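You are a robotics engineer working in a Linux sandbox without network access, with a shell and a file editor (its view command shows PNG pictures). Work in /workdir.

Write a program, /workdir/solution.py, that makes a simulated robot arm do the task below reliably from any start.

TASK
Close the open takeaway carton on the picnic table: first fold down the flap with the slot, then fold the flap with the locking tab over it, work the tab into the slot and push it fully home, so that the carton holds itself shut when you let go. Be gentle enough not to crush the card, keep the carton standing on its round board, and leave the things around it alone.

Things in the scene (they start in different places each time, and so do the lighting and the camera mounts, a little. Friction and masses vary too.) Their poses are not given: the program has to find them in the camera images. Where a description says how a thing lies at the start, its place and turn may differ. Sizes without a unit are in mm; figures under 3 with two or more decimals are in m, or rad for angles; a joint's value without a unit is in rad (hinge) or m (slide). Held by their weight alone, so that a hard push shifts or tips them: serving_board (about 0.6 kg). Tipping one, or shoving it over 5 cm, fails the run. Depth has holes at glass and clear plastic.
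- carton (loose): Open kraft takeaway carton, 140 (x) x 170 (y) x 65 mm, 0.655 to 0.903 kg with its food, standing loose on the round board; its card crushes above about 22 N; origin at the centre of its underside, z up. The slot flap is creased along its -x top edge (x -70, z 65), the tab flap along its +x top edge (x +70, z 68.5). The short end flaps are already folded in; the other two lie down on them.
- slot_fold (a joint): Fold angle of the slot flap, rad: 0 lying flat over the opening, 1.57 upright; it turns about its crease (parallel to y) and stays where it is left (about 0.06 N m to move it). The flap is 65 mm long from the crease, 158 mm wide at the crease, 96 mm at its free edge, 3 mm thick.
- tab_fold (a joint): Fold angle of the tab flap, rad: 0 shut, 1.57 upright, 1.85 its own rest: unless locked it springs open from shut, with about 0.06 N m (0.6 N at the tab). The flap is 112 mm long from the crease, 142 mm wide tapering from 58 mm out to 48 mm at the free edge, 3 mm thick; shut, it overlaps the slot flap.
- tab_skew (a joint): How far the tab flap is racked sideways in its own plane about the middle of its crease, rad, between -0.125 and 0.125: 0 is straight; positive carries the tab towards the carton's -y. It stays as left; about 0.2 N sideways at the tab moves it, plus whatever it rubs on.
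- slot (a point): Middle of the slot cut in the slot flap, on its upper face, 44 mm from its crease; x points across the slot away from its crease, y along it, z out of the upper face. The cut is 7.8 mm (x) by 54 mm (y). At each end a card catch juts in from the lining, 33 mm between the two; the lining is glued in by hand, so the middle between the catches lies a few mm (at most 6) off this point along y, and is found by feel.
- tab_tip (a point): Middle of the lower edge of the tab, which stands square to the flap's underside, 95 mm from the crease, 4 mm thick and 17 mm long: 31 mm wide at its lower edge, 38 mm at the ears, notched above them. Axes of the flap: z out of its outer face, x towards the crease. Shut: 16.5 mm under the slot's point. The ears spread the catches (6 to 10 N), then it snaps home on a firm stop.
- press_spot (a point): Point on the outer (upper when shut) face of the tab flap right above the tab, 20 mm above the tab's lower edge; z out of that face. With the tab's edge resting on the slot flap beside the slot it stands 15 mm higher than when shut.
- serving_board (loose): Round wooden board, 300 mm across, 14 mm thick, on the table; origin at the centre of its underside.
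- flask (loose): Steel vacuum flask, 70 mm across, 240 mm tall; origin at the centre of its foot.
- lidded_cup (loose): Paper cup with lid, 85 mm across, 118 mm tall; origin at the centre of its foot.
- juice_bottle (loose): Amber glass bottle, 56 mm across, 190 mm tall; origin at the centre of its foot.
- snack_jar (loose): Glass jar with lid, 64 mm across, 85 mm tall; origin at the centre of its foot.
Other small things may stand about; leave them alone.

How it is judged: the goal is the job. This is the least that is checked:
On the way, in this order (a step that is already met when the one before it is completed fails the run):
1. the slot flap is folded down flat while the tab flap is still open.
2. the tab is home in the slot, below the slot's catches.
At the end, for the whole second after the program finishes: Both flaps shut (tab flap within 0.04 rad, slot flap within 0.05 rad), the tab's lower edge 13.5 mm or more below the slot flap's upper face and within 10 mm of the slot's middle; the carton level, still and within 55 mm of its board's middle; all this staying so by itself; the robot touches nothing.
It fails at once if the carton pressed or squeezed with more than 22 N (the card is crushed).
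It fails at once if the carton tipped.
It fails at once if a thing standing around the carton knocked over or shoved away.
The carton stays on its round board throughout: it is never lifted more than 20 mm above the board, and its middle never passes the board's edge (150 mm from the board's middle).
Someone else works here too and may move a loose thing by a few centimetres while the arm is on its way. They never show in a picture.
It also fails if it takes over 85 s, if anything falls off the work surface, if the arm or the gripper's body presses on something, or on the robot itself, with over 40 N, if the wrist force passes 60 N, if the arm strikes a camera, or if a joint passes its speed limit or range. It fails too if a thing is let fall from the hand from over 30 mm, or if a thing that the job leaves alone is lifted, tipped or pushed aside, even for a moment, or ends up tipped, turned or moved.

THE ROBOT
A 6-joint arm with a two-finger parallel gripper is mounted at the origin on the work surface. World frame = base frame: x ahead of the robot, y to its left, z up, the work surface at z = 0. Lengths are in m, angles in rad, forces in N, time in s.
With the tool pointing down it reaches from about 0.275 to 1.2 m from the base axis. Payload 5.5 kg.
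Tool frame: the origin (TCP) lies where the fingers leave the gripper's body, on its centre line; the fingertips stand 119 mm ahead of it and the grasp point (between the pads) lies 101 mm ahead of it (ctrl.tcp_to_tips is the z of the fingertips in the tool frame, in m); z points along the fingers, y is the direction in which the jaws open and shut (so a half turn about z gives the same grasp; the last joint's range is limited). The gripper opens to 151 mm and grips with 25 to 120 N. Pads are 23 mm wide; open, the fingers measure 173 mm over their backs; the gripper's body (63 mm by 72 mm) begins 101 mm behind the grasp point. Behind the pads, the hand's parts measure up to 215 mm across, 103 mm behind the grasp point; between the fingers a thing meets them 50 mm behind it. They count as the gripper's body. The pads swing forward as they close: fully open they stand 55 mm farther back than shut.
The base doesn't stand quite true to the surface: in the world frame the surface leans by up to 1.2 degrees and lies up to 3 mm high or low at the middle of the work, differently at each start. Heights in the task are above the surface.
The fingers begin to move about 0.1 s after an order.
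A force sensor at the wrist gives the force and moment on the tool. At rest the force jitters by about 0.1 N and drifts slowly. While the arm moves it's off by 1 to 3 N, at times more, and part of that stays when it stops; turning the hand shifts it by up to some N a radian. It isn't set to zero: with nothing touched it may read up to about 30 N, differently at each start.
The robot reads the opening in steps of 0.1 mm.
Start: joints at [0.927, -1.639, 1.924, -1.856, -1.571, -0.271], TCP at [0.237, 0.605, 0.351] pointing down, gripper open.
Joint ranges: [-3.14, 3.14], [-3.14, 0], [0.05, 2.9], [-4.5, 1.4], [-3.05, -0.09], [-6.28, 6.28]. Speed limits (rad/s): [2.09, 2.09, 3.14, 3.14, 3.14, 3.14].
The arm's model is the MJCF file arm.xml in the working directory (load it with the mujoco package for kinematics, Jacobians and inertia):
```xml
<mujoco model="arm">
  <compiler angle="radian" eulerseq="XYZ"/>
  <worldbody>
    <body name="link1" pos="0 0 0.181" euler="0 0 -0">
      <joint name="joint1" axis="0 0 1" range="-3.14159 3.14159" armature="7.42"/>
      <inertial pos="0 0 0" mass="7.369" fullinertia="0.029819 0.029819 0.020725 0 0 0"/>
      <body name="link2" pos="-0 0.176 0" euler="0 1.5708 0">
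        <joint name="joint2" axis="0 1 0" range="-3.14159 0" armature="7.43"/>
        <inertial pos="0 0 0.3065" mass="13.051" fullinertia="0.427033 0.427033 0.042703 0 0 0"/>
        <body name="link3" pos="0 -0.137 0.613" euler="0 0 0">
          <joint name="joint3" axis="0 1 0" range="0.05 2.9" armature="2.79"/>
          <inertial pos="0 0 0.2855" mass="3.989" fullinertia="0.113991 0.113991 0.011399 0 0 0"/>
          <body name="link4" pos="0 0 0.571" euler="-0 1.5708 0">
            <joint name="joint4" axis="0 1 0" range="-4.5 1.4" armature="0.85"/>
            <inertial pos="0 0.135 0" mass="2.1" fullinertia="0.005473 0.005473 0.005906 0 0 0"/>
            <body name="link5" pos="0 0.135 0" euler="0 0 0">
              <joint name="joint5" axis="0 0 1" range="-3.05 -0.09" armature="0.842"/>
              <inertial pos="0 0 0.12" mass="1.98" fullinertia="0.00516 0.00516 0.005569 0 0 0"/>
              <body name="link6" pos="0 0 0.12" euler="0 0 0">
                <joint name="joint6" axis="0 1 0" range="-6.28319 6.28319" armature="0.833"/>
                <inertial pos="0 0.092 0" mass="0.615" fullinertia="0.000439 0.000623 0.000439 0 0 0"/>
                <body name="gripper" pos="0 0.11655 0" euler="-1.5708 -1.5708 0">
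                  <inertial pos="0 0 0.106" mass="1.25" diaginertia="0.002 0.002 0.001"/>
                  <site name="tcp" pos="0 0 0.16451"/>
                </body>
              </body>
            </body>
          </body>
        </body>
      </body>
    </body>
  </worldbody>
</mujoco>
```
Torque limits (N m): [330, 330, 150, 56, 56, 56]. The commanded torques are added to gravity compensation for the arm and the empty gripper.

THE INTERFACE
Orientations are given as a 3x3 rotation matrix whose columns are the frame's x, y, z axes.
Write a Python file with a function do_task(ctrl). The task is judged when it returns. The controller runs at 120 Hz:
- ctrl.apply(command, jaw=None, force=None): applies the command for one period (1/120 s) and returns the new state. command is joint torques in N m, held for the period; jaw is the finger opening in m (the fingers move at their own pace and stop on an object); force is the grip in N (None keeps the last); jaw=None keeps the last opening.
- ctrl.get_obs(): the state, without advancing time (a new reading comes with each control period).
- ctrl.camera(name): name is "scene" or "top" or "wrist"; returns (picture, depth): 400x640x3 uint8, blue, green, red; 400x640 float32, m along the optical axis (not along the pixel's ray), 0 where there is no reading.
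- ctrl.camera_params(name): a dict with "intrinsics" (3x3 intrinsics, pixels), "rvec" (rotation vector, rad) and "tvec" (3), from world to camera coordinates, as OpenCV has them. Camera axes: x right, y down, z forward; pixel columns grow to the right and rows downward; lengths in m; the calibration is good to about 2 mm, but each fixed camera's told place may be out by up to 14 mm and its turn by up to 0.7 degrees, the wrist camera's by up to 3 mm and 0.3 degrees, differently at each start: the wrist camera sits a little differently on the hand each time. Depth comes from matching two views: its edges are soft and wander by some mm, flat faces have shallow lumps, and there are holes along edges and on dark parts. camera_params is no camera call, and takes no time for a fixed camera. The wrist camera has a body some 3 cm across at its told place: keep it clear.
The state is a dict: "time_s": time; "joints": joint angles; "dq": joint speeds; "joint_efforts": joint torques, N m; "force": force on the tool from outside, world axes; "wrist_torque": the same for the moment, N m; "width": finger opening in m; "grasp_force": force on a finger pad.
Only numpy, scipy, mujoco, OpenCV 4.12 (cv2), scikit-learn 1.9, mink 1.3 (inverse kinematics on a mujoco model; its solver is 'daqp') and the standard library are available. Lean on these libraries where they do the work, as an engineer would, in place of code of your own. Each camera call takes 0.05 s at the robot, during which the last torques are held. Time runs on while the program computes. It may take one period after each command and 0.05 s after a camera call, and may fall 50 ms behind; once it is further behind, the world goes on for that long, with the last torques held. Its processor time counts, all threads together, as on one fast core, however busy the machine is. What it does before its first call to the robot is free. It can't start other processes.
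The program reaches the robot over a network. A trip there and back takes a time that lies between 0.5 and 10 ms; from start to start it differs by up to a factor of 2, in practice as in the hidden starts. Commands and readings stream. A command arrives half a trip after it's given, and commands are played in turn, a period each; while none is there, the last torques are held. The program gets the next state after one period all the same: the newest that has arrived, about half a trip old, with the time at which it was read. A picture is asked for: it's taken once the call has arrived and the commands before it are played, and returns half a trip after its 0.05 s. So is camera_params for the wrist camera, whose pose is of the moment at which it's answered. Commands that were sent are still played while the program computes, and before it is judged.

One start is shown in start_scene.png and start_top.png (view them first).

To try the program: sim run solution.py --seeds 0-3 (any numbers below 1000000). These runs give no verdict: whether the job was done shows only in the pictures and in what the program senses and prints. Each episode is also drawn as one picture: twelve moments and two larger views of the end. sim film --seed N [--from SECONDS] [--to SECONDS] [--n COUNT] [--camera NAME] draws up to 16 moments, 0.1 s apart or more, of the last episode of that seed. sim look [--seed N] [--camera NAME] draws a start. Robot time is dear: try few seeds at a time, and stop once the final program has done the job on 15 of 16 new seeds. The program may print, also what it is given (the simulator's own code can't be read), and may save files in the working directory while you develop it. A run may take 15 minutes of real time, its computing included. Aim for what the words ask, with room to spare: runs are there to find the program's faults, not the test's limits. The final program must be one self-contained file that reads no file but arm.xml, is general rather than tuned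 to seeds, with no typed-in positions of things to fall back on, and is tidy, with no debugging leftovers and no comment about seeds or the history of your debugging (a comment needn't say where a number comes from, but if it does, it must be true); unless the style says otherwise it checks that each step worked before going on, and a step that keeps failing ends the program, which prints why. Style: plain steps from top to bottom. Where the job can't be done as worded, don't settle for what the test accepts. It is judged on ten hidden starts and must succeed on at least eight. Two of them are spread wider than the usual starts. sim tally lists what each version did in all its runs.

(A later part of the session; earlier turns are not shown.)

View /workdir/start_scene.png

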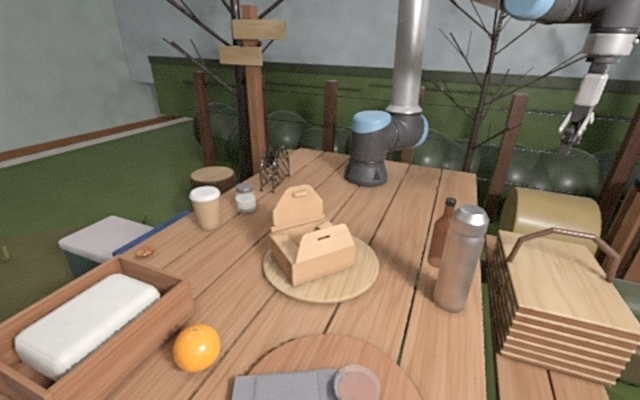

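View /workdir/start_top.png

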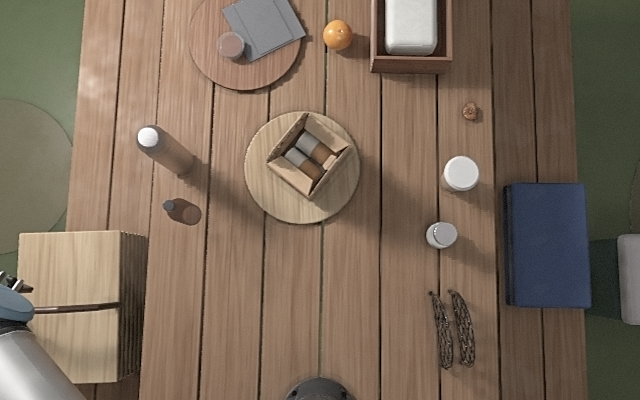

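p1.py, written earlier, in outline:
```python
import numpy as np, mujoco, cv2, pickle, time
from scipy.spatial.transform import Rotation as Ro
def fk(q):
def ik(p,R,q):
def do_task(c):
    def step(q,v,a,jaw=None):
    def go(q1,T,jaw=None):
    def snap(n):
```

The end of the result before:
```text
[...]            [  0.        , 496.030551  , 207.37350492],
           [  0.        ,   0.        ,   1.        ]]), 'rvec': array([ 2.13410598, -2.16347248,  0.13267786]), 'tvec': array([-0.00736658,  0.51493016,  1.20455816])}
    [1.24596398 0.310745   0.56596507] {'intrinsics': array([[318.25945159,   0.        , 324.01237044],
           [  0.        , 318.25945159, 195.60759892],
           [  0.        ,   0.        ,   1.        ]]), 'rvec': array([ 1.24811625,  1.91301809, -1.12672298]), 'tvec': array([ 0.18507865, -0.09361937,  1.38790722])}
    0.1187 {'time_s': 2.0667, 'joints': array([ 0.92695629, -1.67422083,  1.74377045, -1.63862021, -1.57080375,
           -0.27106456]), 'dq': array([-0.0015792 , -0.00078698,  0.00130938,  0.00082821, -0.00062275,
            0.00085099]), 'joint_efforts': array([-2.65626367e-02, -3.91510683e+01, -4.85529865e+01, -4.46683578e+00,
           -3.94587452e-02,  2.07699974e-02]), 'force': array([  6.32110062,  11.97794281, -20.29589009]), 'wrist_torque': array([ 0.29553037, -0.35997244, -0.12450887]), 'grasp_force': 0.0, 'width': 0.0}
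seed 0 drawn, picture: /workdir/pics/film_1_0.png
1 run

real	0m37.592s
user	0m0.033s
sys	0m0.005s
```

```bash
cd /workdir; cat > u.py <<'E'
import numpy as np,cv2,pickle
np.set_printoptions(precision=4,suppress=True,linewidth=170)
def plot(fn,t,panels,W=1500,H=220):
    out=[]
    cols=[(0,0,220),(0,150,0),(220,0,0),(0,160,200),(200,0,200),(100,100,100)]
    for name,Y in panels:
        Y=np.array(Y).reshape(len(t),-1); im=np.full((H,W,3),255,np.uint8); lo,hi=np.nanmin(Y),np.nanmax(Y)+1e-12
        x=60+(t-t[0])/(t[-1]-t[0])*(W-70)
        for v in np.linspace(lo,hi,5):
            y=int(H-15-(v-lo)/(hi-lo)*(H-30)); cv2.line(im,(60,y),(W,y),(220,220,220)); cv2.putText(im,'%.4g'%v,(0,y+4),0,.4,(0,0,0))
        for v in np.linspace(t[0],t[-1],15):
            xx=int(60+(v-t[0])/(t[-1]-t[0])*(W-70)); cv2.line(im,(xx,0),(xx,H),(230,230,230)); cv2.putText(im,'%.1f'%v,(xx,H-2),0,.35,(0,0,0))
        for k in range(Y.shape[1]):
            cv2.polylines(im,[np.c_[x,H-15-(Y[:,k]-lo)/(hi-lo)*(H-30)].astype(np.int32)],False,cols[k%6])
        cv2.putText(im,name,(70,12),0,.5,(0,0,0)); out.append(im)
    cv2.imwrite(fn,np.vstack(out))
E
python -c "
from u import *
from p1 import fk
log,pics=pickle.load(open('d/p1.pkl','rb'))
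t=np.array([l[4]['time_s'] for l in log])
e=np.array([l[0]-l[4]['joints'] for l in log]);ep=np.array([fk(l[0])[0]-fk(l[4]['joints'])[0] for l in log])*1e3
tau=np.array([l[3] for l in log]);F=np.array([l[4]['force'] for l in log]);F-=F[0]
plot('a.png',t,[('e',e),('ep',ep),('tau',tau),('F',F),('w',[l[4]['width'] for l in log])])
k=t>20.5
plot('b.png',t[k],[('e',e[k]),('ep',ep[k]),('tau',tau[k]),('F',F[k]-F[k][0])])
r=[]
for p in pics[3:7]:
  r.append(np.hstack([p[1],cv2.applyColorMap(np.clip((p[2]-.25)*255/.35,0,255).astype(np.uint8),cv2.COLORMAP_TURBO)]))
cv2.imwrite('m.png',np.vstack(r))
"
```

View /workdir/a.png

View /workdir/b.png

View /workdir/m.png

View /workdir/pics/film_1_0.png

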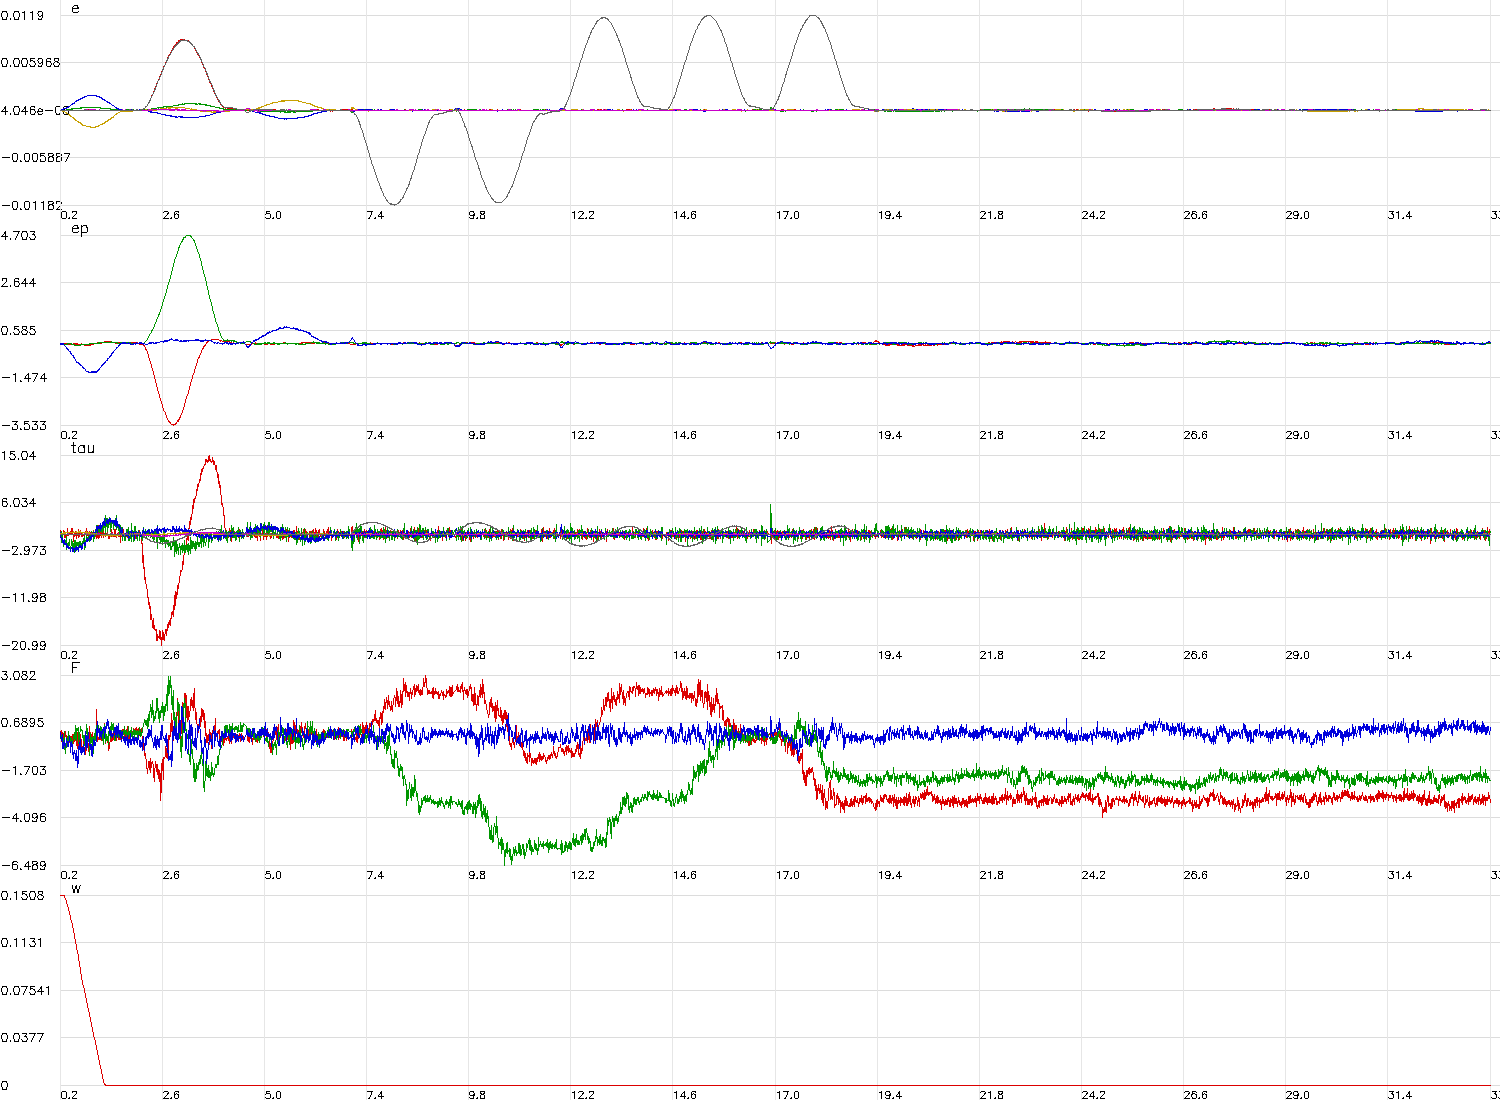

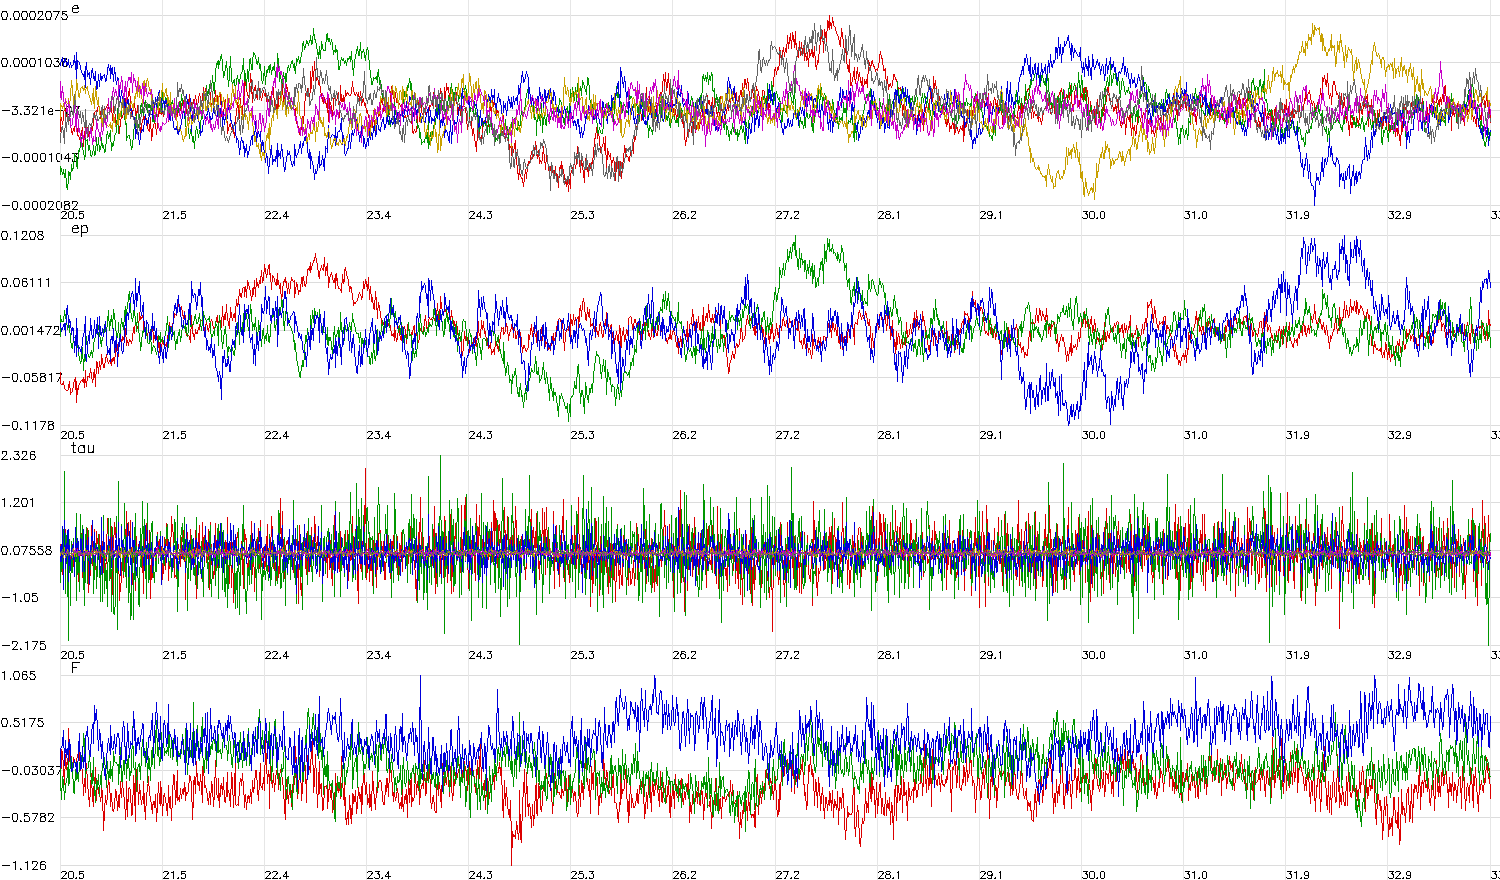

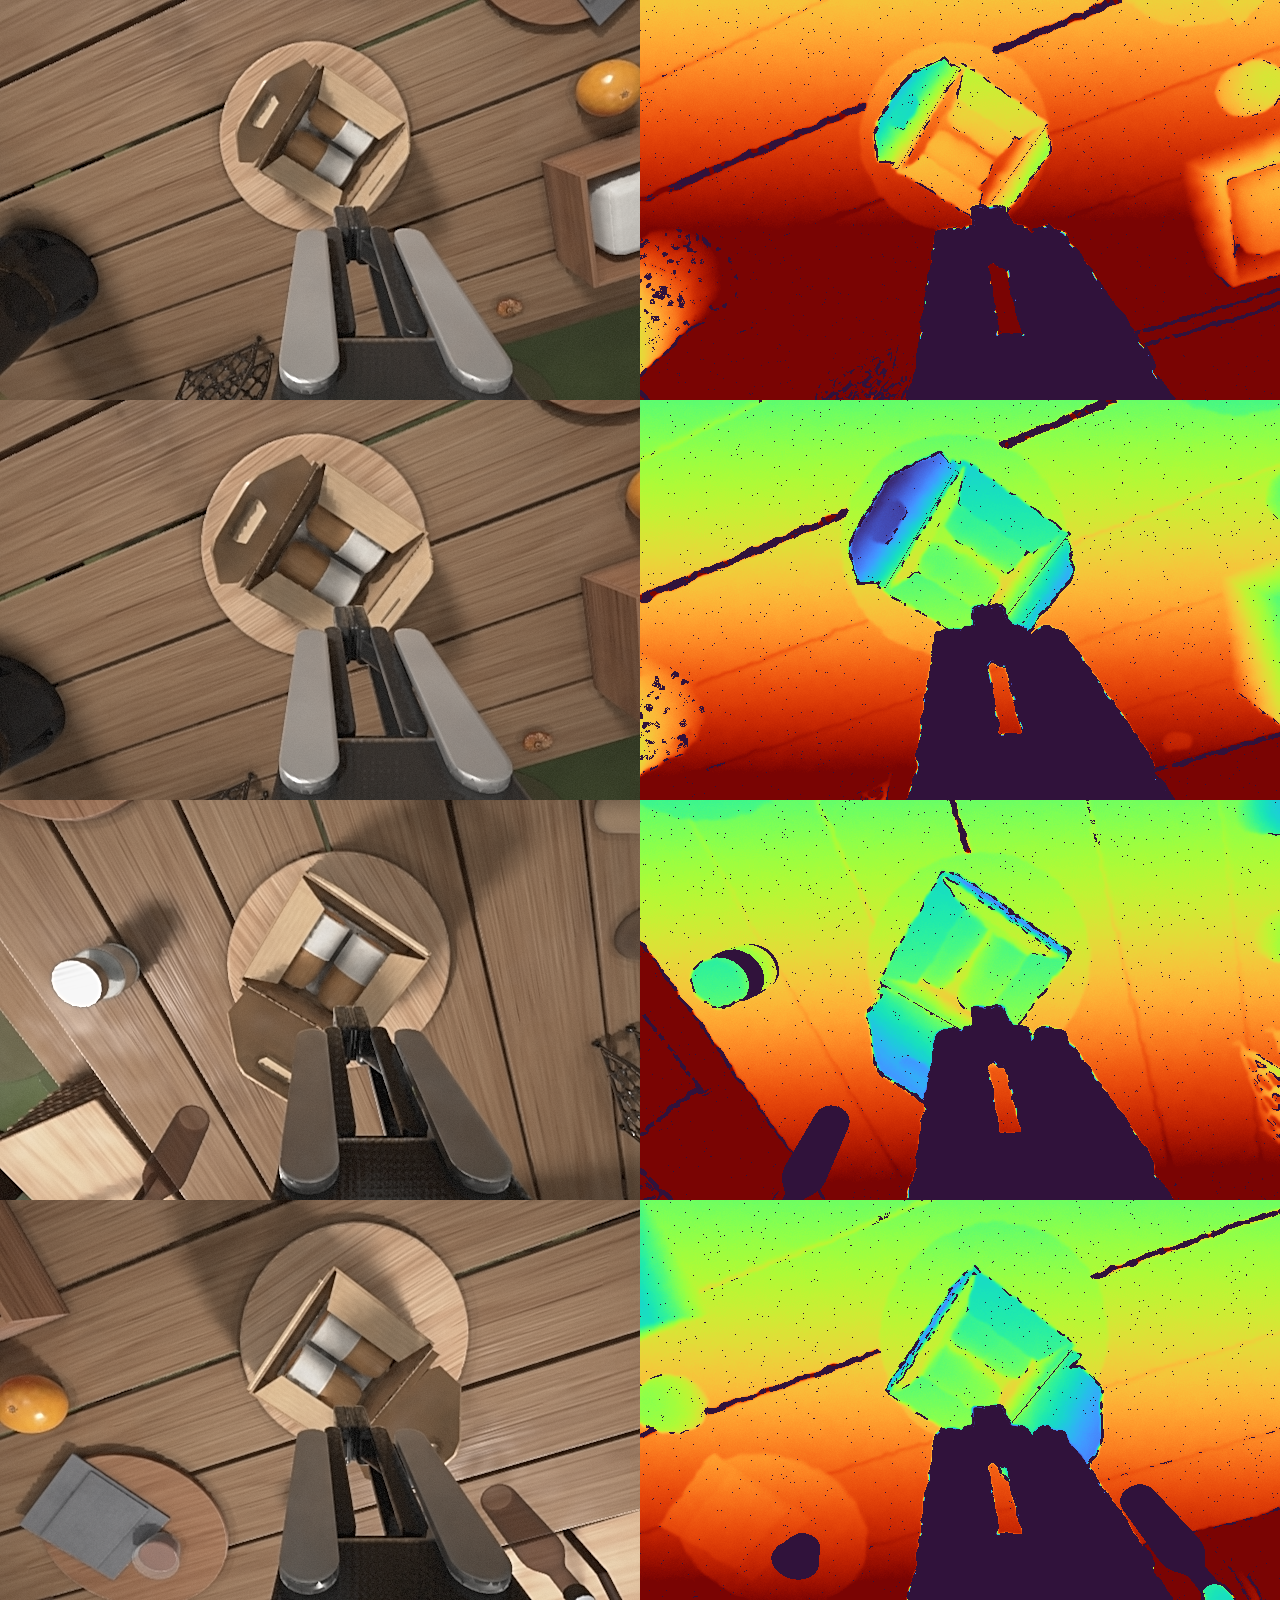

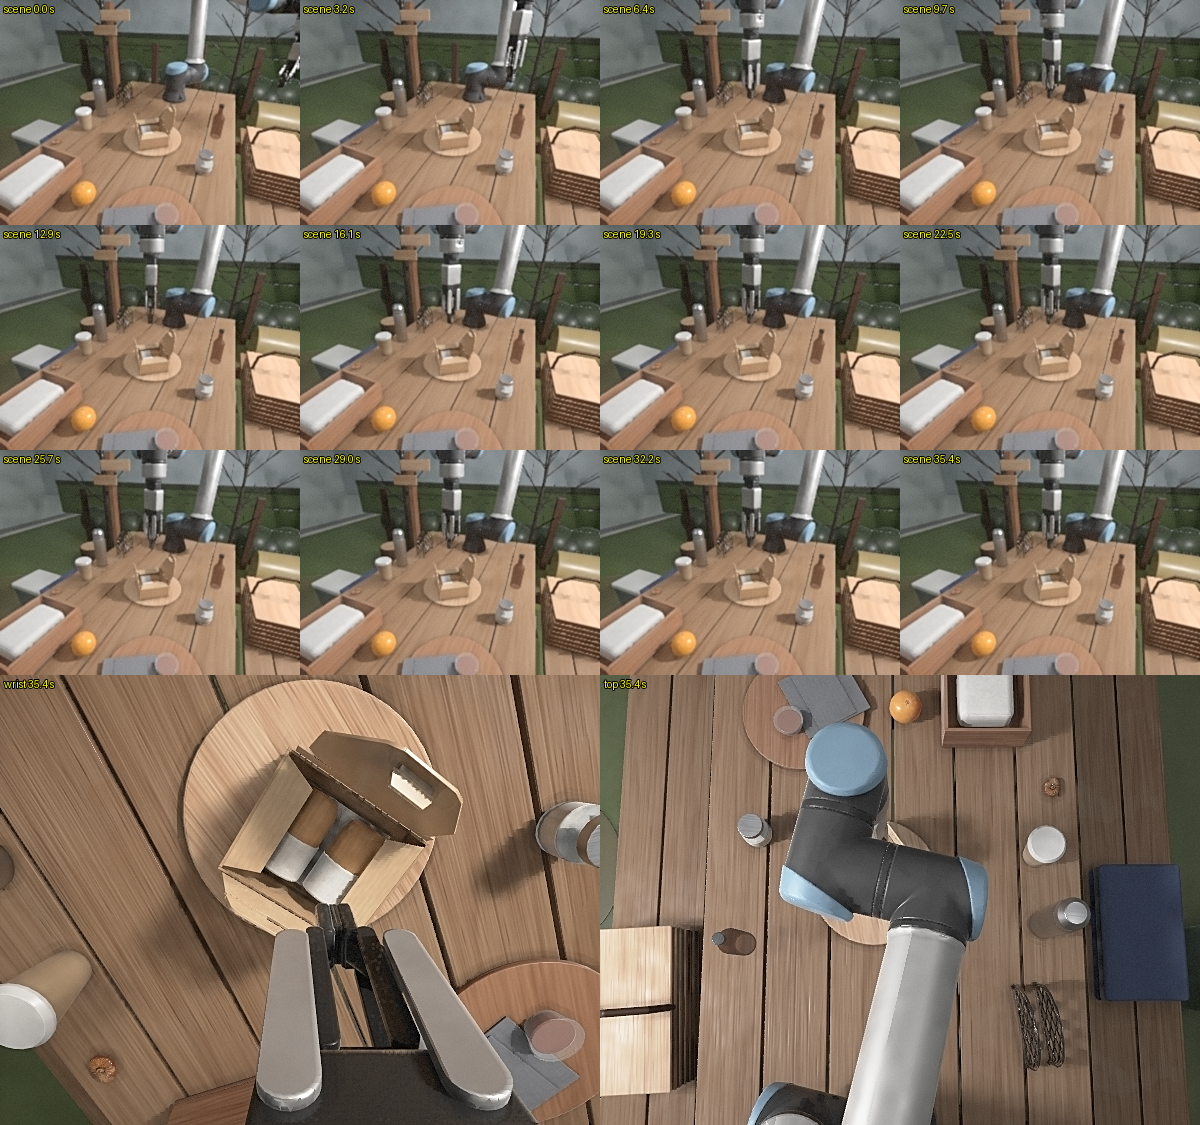

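```bash
cd /workdir; cat >> u.py <<'E'
def cloud(dep,P):
    K=np.array(P['intrinsics']);R=cv2.Rodrigues(np.array(P['rvec']))[0];t=np.ravel(P['tvec'])
    v,u=np.nonzero(dep>0);z=dep[v,u]
    return (np.c_[(u-K[0,2])/K[0,0]*z,(v-K[1,2])/K[1,1]*z,z]-t)@R,v,u
def scat(a,b,col,s=2500,W=640,H=640):
    im=np.full((H,W,3),255,np.uint8)
    for g in np.arange(-.2,.21,.01):
        c=(150,150,150) if abs(round(g*100))%5==0 else (230,230,230)
        cv2.line(im,(int(W/2+g*s),0),(int(W/2+g*s),H),c);cv2.line(im,(0,int(H/2+g*s)),(W,int(H/2+g*s)),c)
    x=(W/2+a*s).astype(int);y=(H/2-b*s).astype(int);k=(x>=0)&(x<W-1)&(y>=0)&(y<H-1)
    for i in(0,1):
        for j in(0,1): im[y[k]+i,x[k]+j]=col[k]
    return im
def turbo(v,a,b): return cv2.applyColorMap(np.clip((v-a)/(b-a)*255,0,255).astype(np.uint8),cv2.COLORMAP_TURBO).reshape(v.shape+(3,))
E
cat > a1.py <<'E'
from u import *
from p1 import fk
log,pics=pickle.load(open('d/p1.pkl','rb'))
rows=[]
for i,p in enumerate(pics):
    X,v,u=cloud(p[2],p[3]); r=np.hypot(X[:,0]-.56,X[:,1]-.06)
    k=(abs(X[:,2])<.04)&(r>.19)&(r<.33)
    if k.sum()<100: continue
    A=np.c_[X[:,:2]-[.56,.06],np.ones(len(X))]
    for th in(.01,.005,.003):
        c=np.linalg.lstsq(A[k],X[k,2],rcond=None)[0];h=X[:,2]-A@c;k&=abs(h)<th
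    kb=(abs(h-.014)<.004)&(r<.18); kt=(abs(h-.078)<.006)&(r<.16)
    print(p[0],c,h[k].std(),p[2][p[2]>0].min(),np.median(h[kb]),np.median(h[kt]),cv2.minAreaRect(X[kt,:2].astype(np.float32)) if kt.any() else 0)
    if i==4: rect=cv2.minAreaRect(X[kt,:2].astype(np.float32))
    rows.append((i,X,h,p[1][v,u]))
out=[]
for i,X,h,col in rows:
    if i not in(0,4,5): continue
    a=np.radians(rect[2]);Y=(X[:,:2]-rect[0])@np.array([[np.cos(a),-np.sin(a)],[np.sin(a),np.cos(a)]])
    k=(abs(Y)<.15).all(1);Y=Y[k];h=h[k]
    out.append(np.hstack([scat(Y[:,0],Y[:,1],turbo(h,0.03,.12)),scat(Y[:,0],h-.1,turbo(Y[:,1],-.1,.1)),scat(Y[:,1],h-.1,turbo(Y[:,0],-.1,.1))]))
cv2.imwrite('m.png',np.vstack(out))
p=pics[4];X,v,u=cloud(p[2],p[3]);a,R,_=fk(p[4]['joints']);T=(X-a)@R;k=T[:,2]<.13;T=T[k]
cv2.imwrite('a.png',np.hstack([scat(T[:,0],.1-T[:,2],turbo(T[:,1],-.05,.05),4000),scat(T[:,1],.1-T[:,2],turbo(T[:,0],0,.04),4000),cv2.resize(p[1][180:340,270:430],None,fx=4,fy=4,interpolation=2)]))
E
python a1.py
```

View /workdir/m.png

View /workdir/a.png

```text
top [-0.0039  0.0145  0.0094] 0.001626044174942046 0.5262444 0.014009079320198337 0.07742685540430042 ((0.5827377438545227, 0.04780161380767822), (0.1686403900384903, 0.15829989314079285), 36.89170455932617)
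scene [-0.0081  0.0214  0.0124] 0.001430714740051974 0.45389187 0.014044678963435628 0.07691222571068496 ((0.5586909055709839, 0.054697513580322266), (0.1803974211215973, 0.1765761524438858), 35.226688385009766)
wrist [-0.0079  0.0151  0.002 ] 0.000981103299090726 0.087516576 0.015284587298496785 nan 0
wrist [-0.0051  0.0099  0.0044] 0.0011112972595689328 0.08734812 0.014228222922934224 0.07844363140503365 ((0.5682593584060669, 0.0513094961643219), (0.1720249354839325, 0.22609779238700867), 36.80152130126953)
wrist [-0.0053  0.0098  0.0042] 0.0009799705321465475 0.08731632 0.014238999929017417 0.07850005307364855 ((0.5677917003631592, 0.017484158277511597), (0.2142159640789032, 0.193711057305336), 33.95701599121094)
wrist [-0.0018  0.0154  0.0043] 0.0009869157215608084 0.0875305 0.014230116959555611 0.07853165835886698 ((0.5250742435455322, 0.05415411293506622), (0.240960031747818, 0.22604906558990479), 37.38472366333008)
wrist [0.0039 0.0123 0.0042] 0.0009954788997673654 0.087699756 0.014239554884533184 0.0785609455266169 ((0.5627260804176331, 0.07464414834976196), (0.17437060177326202, 0.2173757553100586), 34.313636779785156)
wrist [-0.002   0.0156  0.0042] 0.0009860483464922405 0.08760373 0.01420708488266374 0.07854664884540627 ((0.551027238368988, 0.04645498842000961), (0.2091231346130371, 0.18257978558540344), 37.04037094116211)
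wrist [-0.005   0.0099  0.0044] 0.0009842358431839694 0.087689914 0.014292892742196976 0.07849414788694159 ((0.5674681067466736, 0.061371415853500366), (0.2169799953699112, 0.2016371190547943), 11.277034759521484)
wrist [0.0001 0.0067 0.0041] 0.0009995906882130248 0.08761364 0.014165882363807959 0.0785325134367069 ((0.5779518485069275, 0.05454154312610626), (0.1911965161561966, 0.23096506297588348), 41.61292266845703)
scene [-0.008   0.0197  0.0123] 0.0014369308188118394 0.45377284 0.014319713544041462 0.07683376581491201 ((0.5596538186073303, 0.05752553790807724), (0.18477612733840942, 0.19001267850399017), 43.952022552490234)
numpy/_core/fromnumeric.py:3860: RuntimeWarning: Mean of empty slice.
  return _methods._mean(a, axis=axis, dtype=dtype,
numpy/_core/_methods.py:144: RuntimeWarning: invalid value encountered in scalar divide
  ret = ret.dtype.type(ret / rcount)
```

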